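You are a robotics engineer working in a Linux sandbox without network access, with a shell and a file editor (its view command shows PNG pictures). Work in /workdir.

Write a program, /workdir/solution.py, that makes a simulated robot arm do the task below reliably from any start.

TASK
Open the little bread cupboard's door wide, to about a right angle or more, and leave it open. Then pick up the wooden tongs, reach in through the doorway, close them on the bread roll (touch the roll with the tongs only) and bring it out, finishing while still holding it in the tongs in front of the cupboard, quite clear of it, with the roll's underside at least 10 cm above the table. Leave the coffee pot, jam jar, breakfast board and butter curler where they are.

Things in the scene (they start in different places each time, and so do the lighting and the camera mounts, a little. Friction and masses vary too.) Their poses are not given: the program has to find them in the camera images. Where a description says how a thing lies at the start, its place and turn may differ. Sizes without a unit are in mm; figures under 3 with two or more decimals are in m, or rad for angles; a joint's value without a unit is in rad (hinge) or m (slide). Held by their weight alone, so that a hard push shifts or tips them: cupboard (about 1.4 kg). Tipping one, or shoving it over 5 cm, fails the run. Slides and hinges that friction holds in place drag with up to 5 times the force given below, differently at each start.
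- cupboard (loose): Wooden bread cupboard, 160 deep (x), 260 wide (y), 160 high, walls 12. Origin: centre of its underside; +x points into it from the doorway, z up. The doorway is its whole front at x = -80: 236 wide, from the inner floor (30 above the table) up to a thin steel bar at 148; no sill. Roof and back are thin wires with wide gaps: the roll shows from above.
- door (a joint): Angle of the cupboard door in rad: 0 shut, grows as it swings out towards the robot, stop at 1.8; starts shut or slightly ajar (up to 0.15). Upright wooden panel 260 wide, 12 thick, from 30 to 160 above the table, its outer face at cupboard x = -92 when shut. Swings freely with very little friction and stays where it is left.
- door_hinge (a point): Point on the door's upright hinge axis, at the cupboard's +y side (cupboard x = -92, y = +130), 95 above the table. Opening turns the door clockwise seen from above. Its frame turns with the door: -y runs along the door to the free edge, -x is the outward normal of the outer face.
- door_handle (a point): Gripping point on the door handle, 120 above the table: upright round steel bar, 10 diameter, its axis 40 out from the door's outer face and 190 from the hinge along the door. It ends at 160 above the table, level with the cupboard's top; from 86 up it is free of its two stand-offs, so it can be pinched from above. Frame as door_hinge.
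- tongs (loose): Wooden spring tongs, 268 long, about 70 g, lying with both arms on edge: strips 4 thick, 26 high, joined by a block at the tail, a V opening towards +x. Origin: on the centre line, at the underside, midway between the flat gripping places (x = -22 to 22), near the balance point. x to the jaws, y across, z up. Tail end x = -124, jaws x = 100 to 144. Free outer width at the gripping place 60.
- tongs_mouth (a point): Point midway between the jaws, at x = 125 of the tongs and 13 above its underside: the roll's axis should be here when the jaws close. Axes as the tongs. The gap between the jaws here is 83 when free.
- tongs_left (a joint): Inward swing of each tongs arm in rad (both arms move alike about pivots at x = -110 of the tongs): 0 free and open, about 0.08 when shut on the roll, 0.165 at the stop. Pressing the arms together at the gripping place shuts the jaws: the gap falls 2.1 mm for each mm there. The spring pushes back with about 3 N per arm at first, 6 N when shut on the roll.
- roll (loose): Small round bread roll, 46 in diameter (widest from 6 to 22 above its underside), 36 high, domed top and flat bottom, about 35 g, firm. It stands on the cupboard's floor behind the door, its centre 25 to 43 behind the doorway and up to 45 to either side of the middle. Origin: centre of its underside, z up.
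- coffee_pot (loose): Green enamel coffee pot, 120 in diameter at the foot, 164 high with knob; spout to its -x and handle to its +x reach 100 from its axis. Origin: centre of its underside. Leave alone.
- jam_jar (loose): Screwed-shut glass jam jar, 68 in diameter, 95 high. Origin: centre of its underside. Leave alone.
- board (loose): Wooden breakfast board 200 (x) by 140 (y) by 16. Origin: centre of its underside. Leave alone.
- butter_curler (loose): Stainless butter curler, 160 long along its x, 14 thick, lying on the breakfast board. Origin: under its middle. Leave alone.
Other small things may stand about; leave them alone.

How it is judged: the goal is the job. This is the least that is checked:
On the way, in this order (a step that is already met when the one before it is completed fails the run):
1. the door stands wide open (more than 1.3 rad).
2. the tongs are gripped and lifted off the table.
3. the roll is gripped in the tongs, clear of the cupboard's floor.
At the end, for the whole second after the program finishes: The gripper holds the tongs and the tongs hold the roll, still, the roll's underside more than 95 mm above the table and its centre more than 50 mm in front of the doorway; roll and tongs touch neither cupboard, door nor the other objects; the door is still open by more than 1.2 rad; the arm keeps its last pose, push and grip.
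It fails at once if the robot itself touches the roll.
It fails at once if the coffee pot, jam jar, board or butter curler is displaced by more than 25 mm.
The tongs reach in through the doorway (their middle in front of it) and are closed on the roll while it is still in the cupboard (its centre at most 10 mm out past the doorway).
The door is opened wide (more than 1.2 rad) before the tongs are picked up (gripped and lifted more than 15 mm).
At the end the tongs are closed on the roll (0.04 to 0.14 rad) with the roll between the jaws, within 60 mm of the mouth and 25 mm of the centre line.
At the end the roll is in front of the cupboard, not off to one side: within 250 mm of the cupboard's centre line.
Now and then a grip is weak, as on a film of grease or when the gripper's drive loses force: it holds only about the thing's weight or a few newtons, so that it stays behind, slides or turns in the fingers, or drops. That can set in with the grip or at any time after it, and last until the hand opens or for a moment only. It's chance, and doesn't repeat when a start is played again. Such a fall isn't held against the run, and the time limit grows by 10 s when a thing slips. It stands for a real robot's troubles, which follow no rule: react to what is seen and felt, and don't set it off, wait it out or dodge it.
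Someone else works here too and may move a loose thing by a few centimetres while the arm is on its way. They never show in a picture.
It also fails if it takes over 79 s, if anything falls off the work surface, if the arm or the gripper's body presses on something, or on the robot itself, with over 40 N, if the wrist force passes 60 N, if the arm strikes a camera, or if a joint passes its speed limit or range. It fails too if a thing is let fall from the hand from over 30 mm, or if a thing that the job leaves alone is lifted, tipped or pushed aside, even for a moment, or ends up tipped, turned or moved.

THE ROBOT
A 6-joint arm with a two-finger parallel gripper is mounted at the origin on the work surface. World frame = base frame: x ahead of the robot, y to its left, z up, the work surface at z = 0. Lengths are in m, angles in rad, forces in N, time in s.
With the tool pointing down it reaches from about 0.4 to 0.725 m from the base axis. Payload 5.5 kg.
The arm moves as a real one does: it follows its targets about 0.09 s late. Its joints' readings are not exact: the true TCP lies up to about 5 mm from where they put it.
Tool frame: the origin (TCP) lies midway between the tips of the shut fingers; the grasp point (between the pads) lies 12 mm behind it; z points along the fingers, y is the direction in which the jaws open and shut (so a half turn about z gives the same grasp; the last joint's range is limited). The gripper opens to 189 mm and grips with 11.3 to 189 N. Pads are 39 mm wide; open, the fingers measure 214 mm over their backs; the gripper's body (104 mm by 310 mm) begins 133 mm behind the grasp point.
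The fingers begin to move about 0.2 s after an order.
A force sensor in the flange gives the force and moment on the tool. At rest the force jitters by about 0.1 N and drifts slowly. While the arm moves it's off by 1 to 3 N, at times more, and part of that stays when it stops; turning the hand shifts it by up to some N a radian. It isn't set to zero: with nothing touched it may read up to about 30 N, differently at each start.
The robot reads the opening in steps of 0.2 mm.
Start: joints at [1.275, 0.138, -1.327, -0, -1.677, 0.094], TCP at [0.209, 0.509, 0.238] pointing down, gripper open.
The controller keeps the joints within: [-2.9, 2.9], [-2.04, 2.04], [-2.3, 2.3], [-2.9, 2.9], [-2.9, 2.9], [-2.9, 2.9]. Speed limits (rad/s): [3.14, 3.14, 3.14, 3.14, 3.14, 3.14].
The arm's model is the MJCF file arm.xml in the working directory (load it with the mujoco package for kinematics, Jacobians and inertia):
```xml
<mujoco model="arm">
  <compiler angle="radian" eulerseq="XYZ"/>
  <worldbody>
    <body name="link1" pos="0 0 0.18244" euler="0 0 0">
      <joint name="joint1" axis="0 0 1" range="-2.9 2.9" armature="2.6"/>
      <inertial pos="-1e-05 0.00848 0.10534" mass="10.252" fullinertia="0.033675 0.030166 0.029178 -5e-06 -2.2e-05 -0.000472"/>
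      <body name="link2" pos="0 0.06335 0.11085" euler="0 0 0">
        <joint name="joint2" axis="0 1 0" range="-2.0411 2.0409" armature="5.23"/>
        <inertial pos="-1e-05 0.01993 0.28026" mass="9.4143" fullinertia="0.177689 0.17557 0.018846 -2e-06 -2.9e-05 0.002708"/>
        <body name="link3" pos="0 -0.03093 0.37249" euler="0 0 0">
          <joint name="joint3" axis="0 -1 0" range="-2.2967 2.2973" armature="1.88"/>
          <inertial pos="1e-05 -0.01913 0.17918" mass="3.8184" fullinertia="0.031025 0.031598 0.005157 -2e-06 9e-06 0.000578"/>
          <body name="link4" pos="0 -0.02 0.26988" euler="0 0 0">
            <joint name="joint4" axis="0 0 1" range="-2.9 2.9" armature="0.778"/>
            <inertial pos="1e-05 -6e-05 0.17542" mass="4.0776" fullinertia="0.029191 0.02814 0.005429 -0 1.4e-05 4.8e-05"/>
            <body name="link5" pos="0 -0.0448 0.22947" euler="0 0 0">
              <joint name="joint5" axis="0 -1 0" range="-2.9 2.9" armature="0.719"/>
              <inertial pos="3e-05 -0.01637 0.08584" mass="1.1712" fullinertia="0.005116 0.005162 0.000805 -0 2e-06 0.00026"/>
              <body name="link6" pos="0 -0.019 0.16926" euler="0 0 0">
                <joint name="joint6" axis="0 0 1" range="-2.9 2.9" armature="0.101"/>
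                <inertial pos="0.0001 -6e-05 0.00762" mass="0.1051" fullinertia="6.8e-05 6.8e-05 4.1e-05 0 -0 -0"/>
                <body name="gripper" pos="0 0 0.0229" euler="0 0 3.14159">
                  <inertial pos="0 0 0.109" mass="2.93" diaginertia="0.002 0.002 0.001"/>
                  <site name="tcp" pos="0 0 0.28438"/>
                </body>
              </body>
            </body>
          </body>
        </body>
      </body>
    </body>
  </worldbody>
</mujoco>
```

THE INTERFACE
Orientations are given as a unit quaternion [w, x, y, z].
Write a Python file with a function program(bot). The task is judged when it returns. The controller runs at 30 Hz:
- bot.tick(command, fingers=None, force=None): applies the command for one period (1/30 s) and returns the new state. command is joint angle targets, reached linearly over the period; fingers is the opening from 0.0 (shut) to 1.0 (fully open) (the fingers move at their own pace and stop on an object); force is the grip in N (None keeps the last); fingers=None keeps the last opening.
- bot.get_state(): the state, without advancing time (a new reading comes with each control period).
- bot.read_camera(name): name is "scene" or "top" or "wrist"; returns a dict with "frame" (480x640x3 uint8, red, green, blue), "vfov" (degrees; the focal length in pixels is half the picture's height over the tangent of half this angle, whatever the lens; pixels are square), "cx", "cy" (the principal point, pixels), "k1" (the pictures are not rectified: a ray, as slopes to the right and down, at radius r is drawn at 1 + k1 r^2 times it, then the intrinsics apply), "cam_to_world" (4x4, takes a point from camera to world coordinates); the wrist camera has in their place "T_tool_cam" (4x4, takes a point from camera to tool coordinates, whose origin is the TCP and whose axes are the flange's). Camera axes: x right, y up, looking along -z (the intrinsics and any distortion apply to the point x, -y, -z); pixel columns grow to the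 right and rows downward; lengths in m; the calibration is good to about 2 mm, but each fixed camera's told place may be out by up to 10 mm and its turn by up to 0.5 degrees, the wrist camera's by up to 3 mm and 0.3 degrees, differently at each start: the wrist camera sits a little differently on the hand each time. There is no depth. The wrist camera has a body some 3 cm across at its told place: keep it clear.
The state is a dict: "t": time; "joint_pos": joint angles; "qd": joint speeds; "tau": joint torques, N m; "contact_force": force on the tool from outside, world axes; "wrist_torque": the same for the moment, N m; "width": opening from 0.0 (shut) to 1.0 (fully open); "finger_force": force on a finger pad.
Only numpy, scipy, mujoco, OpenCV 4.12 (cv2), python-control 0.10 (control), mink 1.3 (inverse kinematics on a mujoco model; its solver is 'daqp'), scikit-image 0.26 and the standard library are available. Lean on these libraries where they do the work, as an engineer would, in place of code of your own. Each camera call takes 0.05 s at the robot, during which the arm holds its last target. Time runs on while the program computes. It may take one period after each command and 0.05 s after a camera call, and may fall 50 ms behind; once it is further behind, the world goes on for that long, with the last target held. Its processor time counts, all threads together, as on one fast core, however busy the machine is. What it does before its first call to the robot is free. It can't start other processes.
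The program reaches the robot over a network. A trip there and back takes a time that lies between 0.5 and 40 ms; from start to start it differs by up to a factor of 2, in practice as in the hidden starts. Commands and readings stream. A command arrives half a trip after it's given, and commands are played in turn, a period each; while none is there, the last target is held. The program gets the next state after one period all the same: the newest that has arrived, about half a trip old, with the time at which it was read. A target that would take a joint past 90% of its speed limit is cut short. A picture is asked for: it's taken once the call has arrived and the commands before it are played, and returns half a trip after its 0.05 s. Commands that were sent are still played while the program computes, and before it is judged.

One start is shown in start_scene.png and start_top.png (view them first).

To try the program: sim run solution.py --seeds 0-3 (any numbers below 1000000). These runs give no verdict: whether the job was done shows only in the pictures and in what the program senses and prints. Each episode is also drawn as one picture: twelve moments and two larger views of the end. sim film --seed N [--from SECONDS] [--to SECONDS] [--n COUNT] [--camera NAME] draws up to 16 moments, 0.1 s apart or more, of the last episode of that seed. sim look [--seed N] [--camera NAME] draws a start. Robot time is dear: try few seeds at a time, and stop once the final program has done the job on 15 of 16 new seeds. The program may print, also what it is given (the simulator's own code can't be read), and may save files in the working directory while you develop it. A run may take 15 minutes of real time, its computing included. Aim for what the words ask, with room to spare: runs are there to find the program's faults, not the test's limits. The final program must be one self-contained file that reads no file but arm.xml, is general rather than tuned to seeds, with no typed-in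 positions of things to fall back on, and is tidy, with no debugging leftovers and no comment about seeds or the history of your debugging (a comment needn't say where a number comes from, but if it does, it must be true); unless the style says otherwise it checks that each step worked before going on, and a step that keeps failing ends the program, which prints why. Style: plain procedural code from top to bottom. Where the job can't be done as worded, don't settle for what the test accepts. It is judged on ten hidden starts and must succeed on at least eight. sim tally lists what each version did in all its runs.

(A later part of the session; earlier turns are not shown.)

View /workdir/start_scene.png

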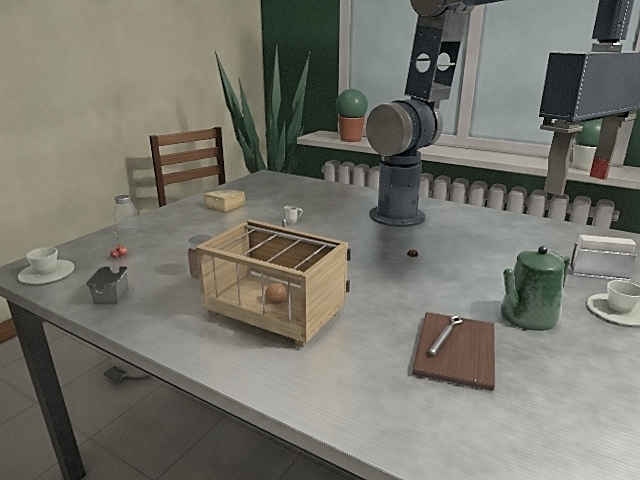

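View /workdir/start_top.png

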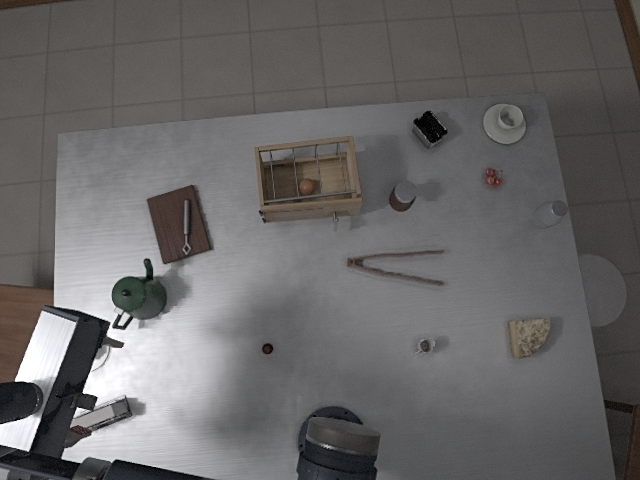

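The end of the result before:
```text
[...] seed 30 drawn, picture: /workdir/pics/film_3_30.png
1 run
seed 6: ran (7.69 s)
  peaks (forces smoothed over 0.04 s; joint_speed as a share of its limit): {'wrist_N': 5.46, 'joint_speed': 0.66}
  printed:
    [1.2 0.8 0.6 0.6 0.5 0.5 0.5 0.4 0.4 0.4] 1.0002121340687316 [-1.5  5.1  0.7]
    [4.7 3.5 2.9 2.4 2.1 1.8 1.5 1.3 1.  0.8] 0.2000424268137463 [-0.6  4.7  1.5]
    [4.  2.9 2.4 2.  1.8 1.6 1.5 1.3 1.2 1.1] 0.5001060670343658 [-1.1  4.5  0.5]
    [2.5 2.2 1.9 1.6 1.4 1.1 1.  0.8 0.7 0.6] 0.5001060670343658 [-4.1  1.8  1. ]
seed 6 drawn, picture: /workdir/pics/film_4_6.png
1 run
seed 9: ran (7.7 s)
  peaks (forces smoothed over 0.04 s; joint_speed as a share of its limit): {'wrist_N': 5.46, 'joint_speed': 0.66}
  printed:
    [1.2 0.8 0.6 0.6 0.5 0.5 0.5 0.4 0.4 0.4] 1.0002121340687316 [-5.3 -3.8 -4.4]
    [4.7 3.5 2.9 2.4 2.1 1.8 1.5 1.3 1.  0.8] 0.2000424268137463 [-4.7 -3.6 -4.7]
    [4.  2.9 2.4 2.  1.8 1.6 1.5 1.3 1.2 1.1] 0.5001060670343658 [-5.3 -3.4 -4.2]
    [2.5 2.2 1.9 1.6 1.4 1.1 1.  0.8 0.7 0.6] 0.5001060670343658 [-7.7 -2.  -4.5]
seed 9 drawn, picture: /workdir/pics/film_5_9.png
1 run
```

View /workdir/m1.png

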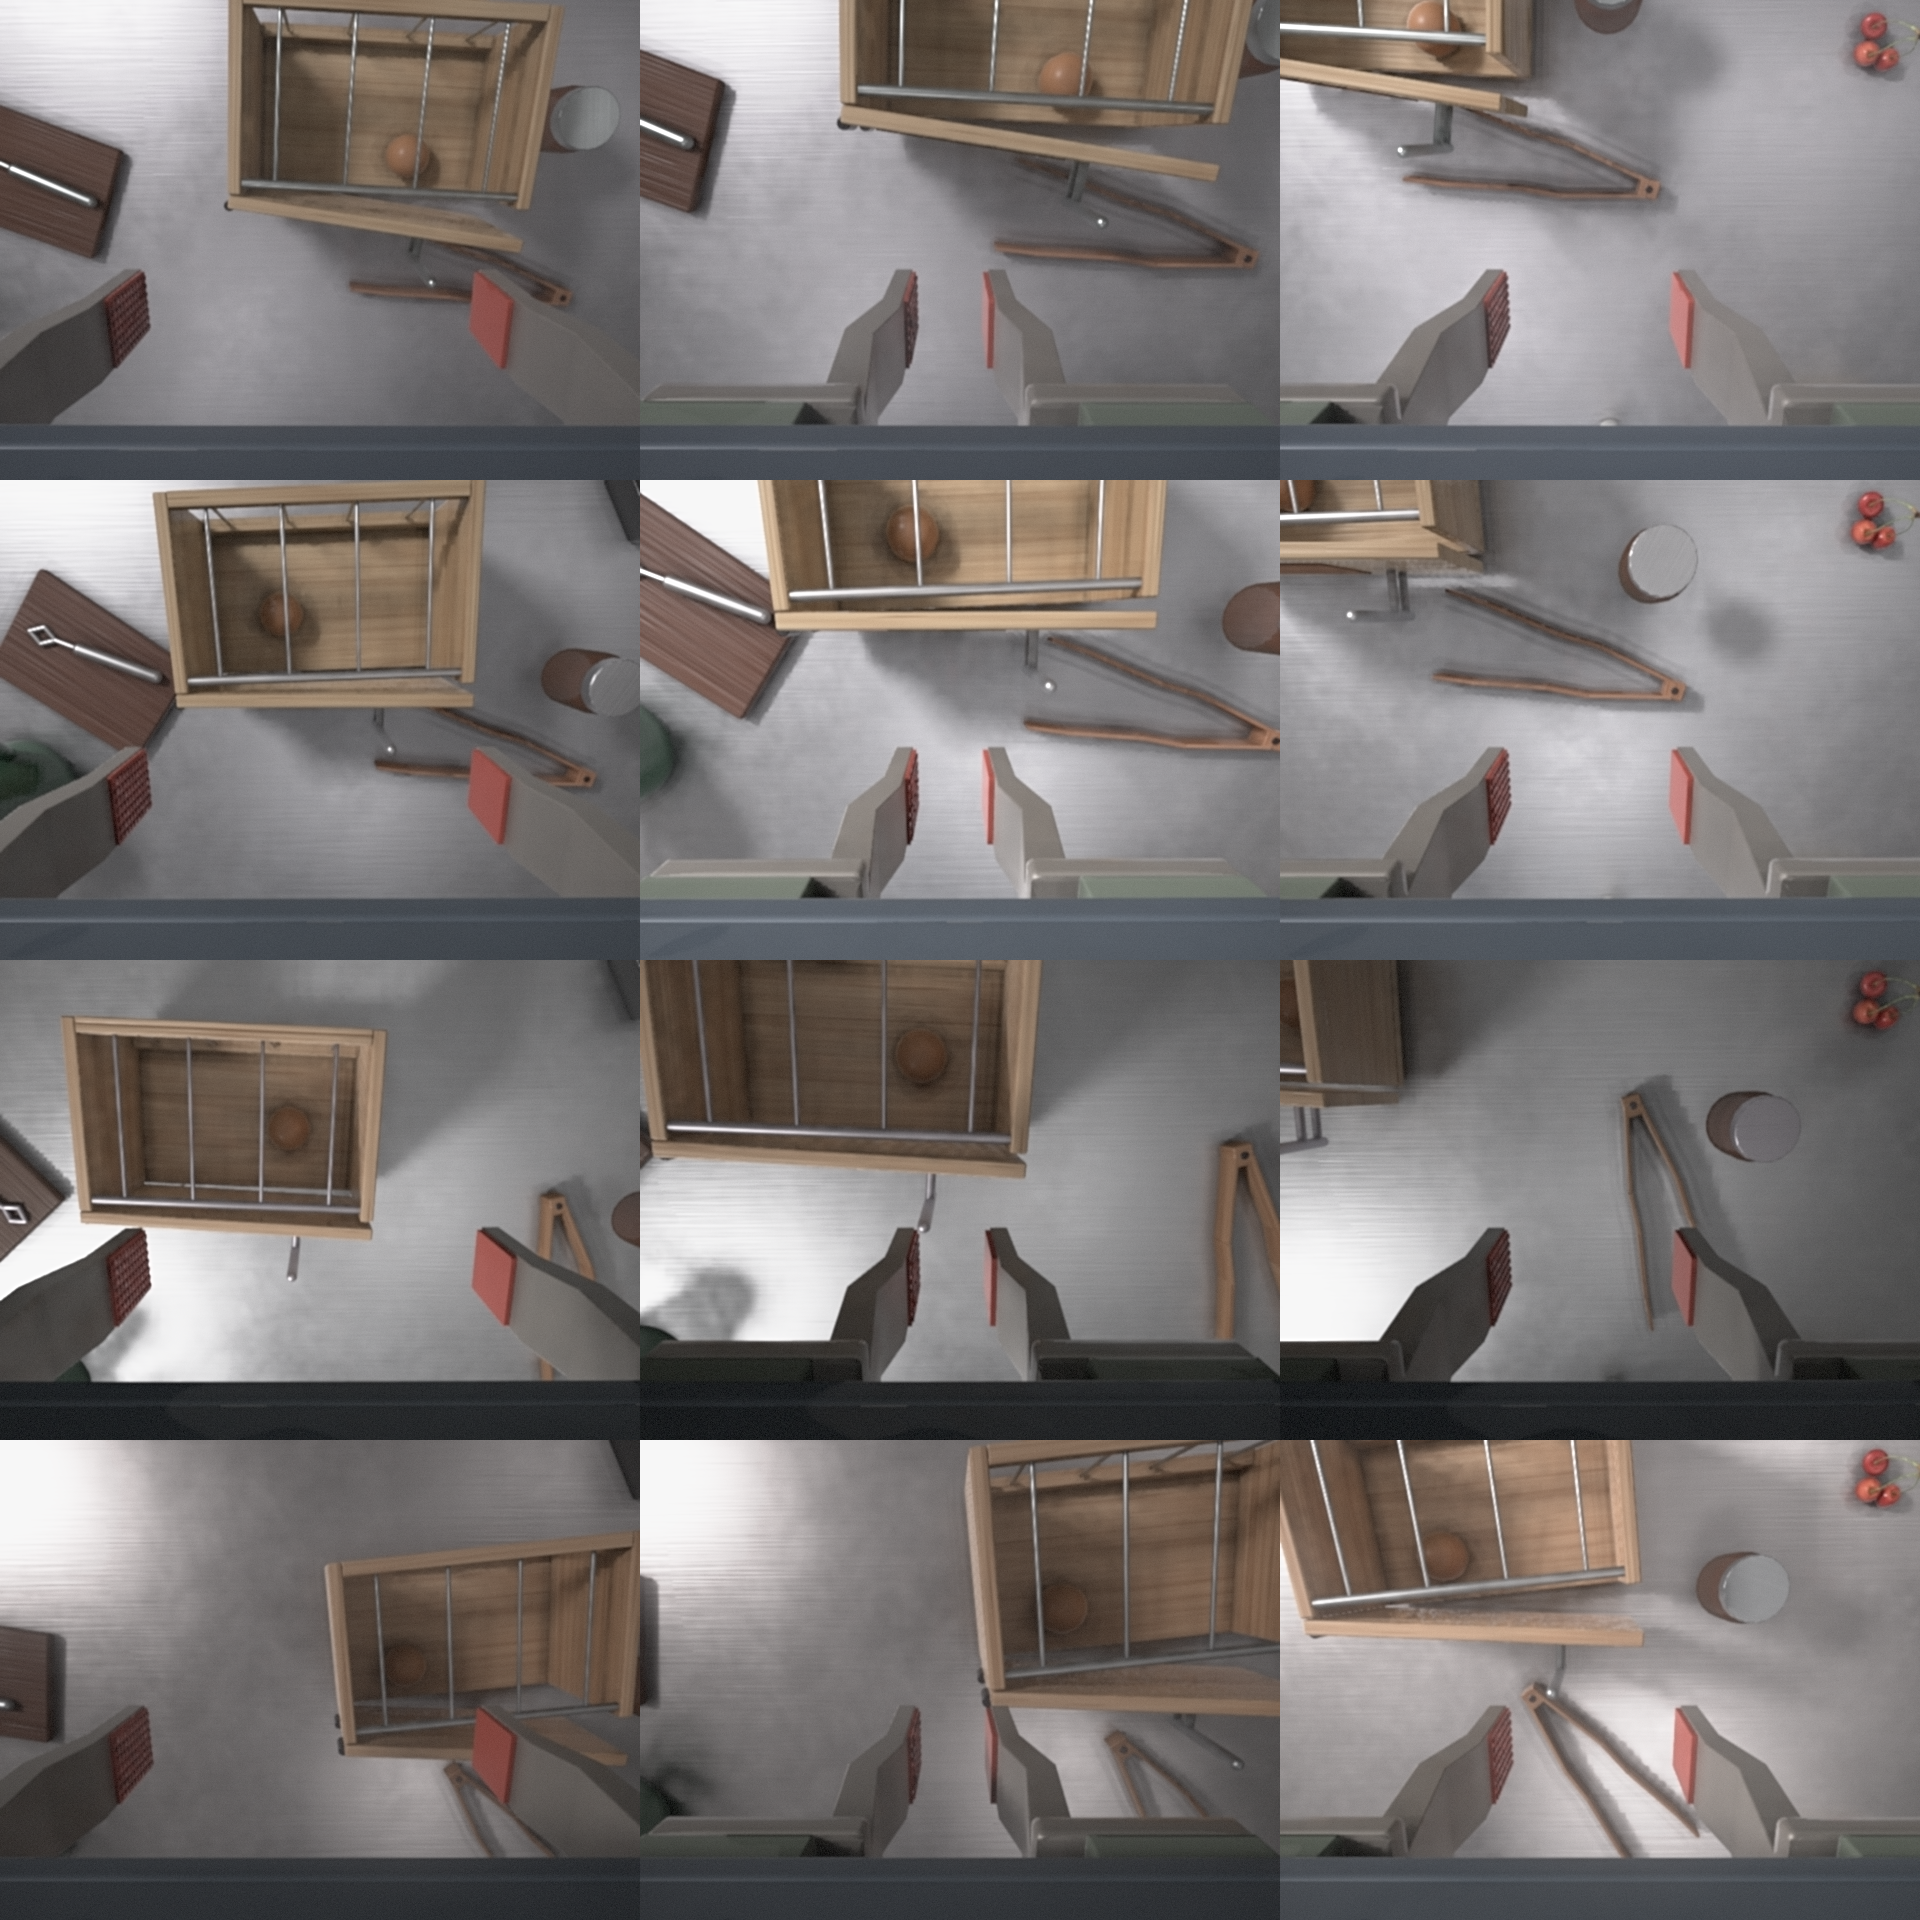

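```bash
cd /workdir; cat > v.py <<'E'
import cv2,numpy as np,pickle
def load(n): return pickle.load(open(f'data/{n}.pk','rb'))
def project(c,P):
    H=c['cam_to_world'];p=(P-H[:3,3])@H[:3,:3];x=p[...,0]/-p[...,2];y=p[...,1]/p[...,2]
    f=240/np.tan(np.radians(c['vfov'])/2)*(1+c['k1']*(x*x+y*y));return np.stack([c['cx']+f*x,c['cy']+f*y],-1)
def rect(c,img,x0,x1,y0,y1,z,s):
    X,Y=np.meshgrid(np.arange(x1,x0,-s),np.arange(y1,y0,-s),indexing='ij')
    uv=project(c,np.stack([X,Y,X*0+z],-1)).astype('f4');return cv2.remap(img,uv[...,0],uv[...,1],cv2.INTER_CUBIC)
E
python -c "
from v import *
d=[load(f'a{i}') for i in range(4)]
for a in d: print(a[3]['T_tool_cam'].round(4)[:3].ravel(),a[3]['cx'],a[3]['cy'],a[3]['vfov'],a[3]['k1'])
r1=np.hstack([rect(a[5],a[5]['frame'],.4,.7,-.4,-.05,.026,.0005) for a in d[:3]])
r2=np.hstack([rect(a[3],a[3]['frame'],.55,.85,-.2,.15,.16,.0005) for a in d[:3]])
cv2.imwrite('m1.png',np.vstack([r1,r2])[...,::-1])
def ch(f):
    f=f.astype('f4')+4;l=np.log(f);return np.clip((l[...,0]-l[...,2])*250+30,0,255).astype('u1'),np.clip((l[...,0]-l[...,1])*400+30,0,255).astype('u1')
cv2.imwrite('m2.png',np.vstack([np.hstack([ch(a[0]['frame'])[0],*ch(a[3]['frame'])]) for a in d]))
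"
```

View /workdir/m1.png

View /workdir/m2.png

```text
[ 5.000e-04  9.670e-01  2.547e-01  9.350e-02  1.000e+00 -5.000e-04
 -2.000e-04  3.500e-03 -0.000e+00  2.547e-01 -9.670e-01 -2.450e-01] 314.429916252827 249.0938451302455 56.98987194988163 -0.0036913421679147596
[ 5.000e-04  9.670e-01  2.547e-01  9.350e-02  1.000e+00 -5.000e-04
 -2.000e-04  3.500e-03 -0.000e+00  2.547e-01 -9.670e-01 -2.450e-01] 314.429916252827 249.0938451302455 56.98987194988163 -0.0036913421679147596
[ 5.000e-04  9.670e-01  2.547e-01  9.350e-02  1.000e+00 -5.000e-04
 -2.000e-04  3.500e-03 -0.000e+00  2.547e-01 -9.670e-01 -2.450e-01] 314.429916252827 249.0938451302455 56.98987194988163 -0.0036913421679147596
[ 5.000e-04  9.670e-01  2.547e-01  9.350e-02  1.000e+00 -5.000e-04
 -2.000e-04  3.500e-03 -0.000e+00  2.547e-01 -9.670e-01 -2.450e-01] 314.429916252827 249.0938451302455 56.98987194988163 -0.0036913421679147596
```

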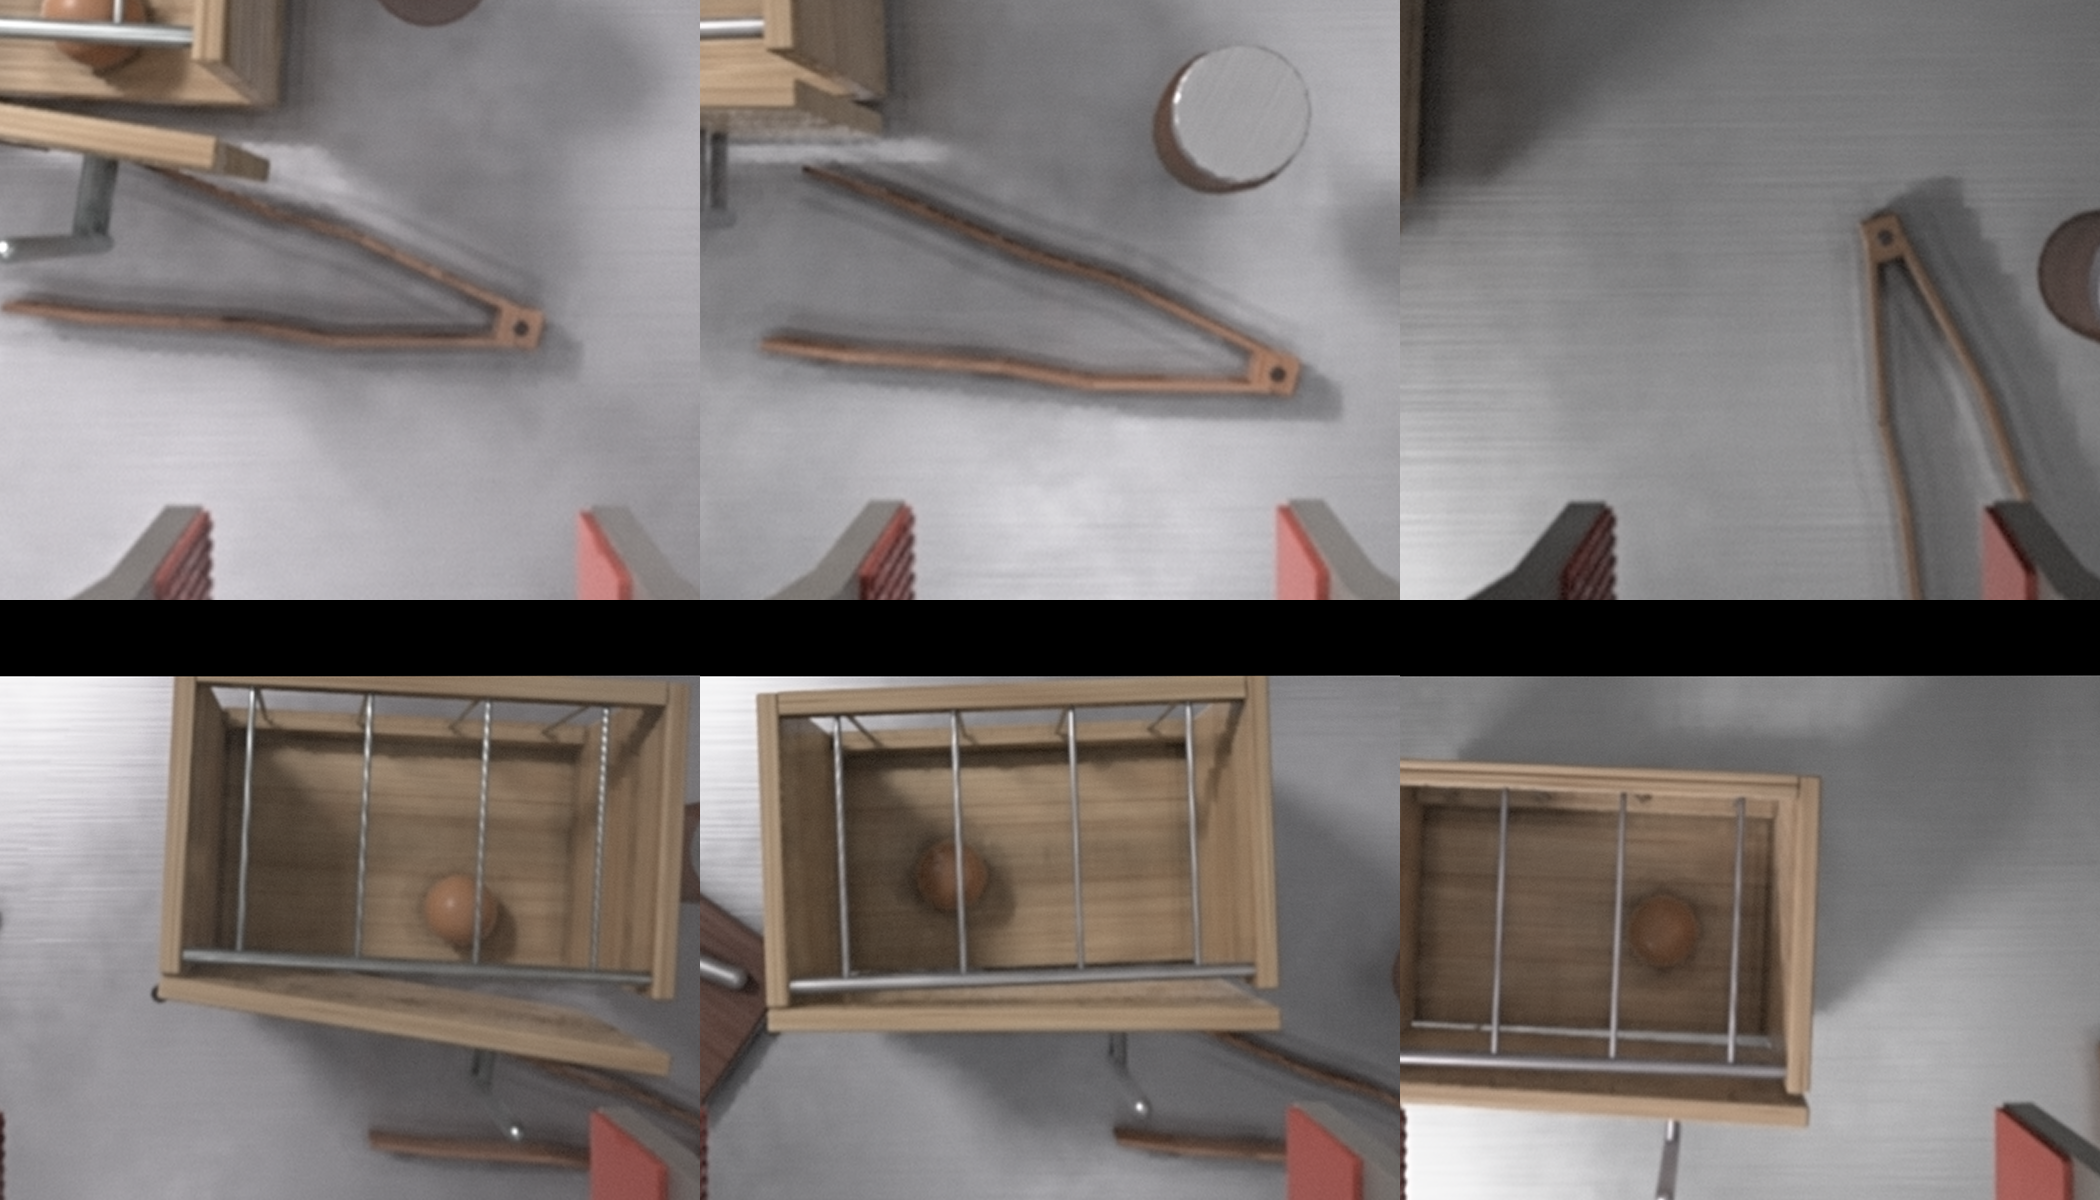

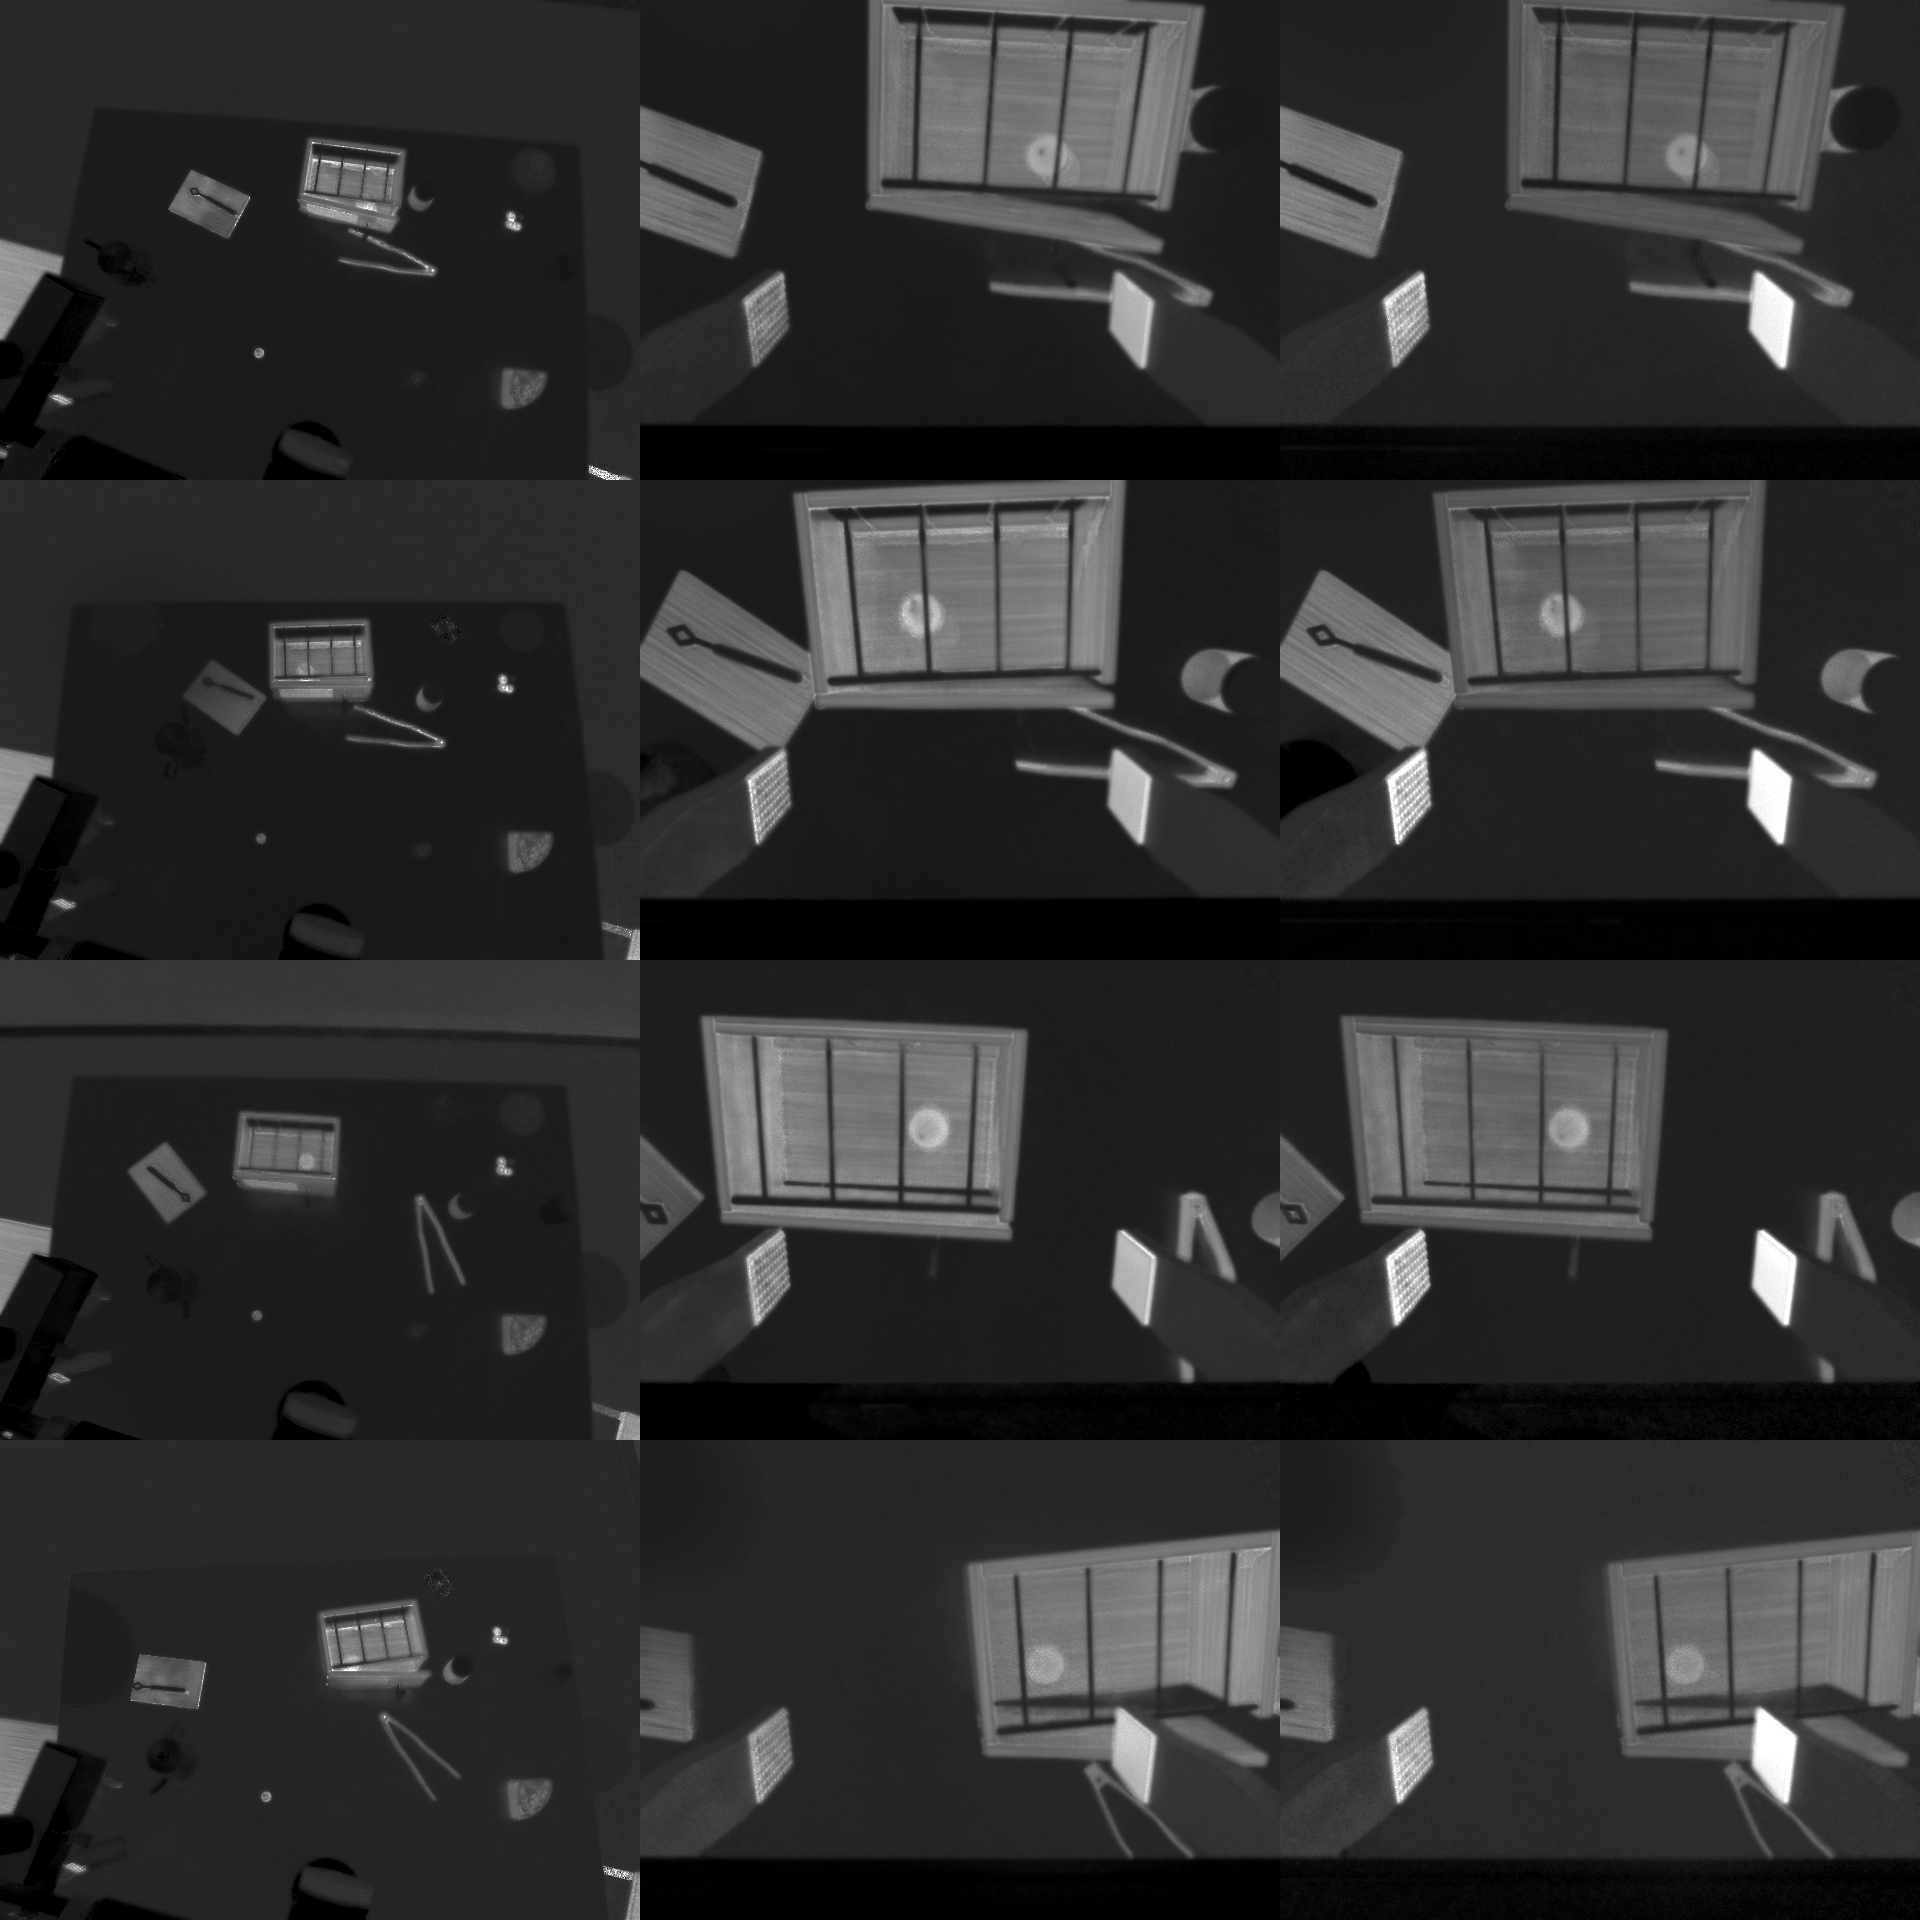

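```bash
cd /workdir; cat > t1.py <<'E'
from v import *
d=[load(f'a{i}') for i in range(4)]
# tongs in own frame, from hand-picked points of the rectified view
c=d[1][5]
def w(px,py): return np.array([.7-py*.0005,-.05-(px-700)*.0005])
tail=w(1297,378);tip=(w(804,169)+w(762,343))/2
u=(tip-tail);print(np.linalg.norm(u));u/=np.linalg.norm(u);n=np.array([-u[1],u[0]]);o=tail+.124*u
X,Y=np.meshgrid(np.arange(-.14,.16,.0002),np.arange(.06,-.06,-.0002))
P=o+X[...,None]*u+Y[...,None]*n;uv=project(c,np.dstack([P,X*0+.026])).astype('f4')
im=cv2.remap(c['frame'],uv[...,0],uv[...,1],cv2.INTER_CUBIC).copy()
arm=np.array([[-110,8],[-22,26.2],[22,29.8],[100,41.5],[144,45]])
for s in(1,-1):
  for x,y in arm: cv2.circle(im,(int((x+140)*5),int(300-s*y*5)),3,(0,255,255),-1)
r=[]
for a in d[:3]:
  c=a[2];f=c['frame'];r.append(np.hstack([cv2.resize(f[255:380,x:x+62],None,fx=4,fy=4,interpolation=cv2.INTER_CUBIC) for x in(95,462)]))
  c['cam_to_world']=c['T_tool_cam']
print(project(c,np.array([[x,y,z] for y in(-.0945,.0945) for x in (.0195,-.0195) for z in (0,-.024,-.039)])).round(1))
r=np.hstack(r);r=np.pad(r,((0,0),(0,1500-r.shape[1]),(0,0)))
cv2.imwrite('m1.png',np.vstack([im,r])[...,::-1])
E
python t1.py
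```

View /workdir/m1.png

```text
0.2641401143332834
[[145.  264.9]
 [128.1 278.1]
 [115.8 287.8]
 [151.3 327. ]
 [135.7 345.6]
 [124.4 359.1]
 [471.5 265.1]
 [487.2 278.3]
 [498.7 288. ]
 [465.6 327.2]
 [480.1 345.8]
 [490.6 359.3]]
Traceback (most recent call last):
  File "/workdir/t1.py", line 20, in <module>
    cv2.imwrite('m1.png',np.vstack([im,r])[...,::-1])
                         ~~~~~~~~~^^^^^^^^
ValueError: all the input array dimensions except for the concatenation axis must match exactly, but along dimension 1, the array at index 0 has size 1501 and the array at index 1 has size 1500
```

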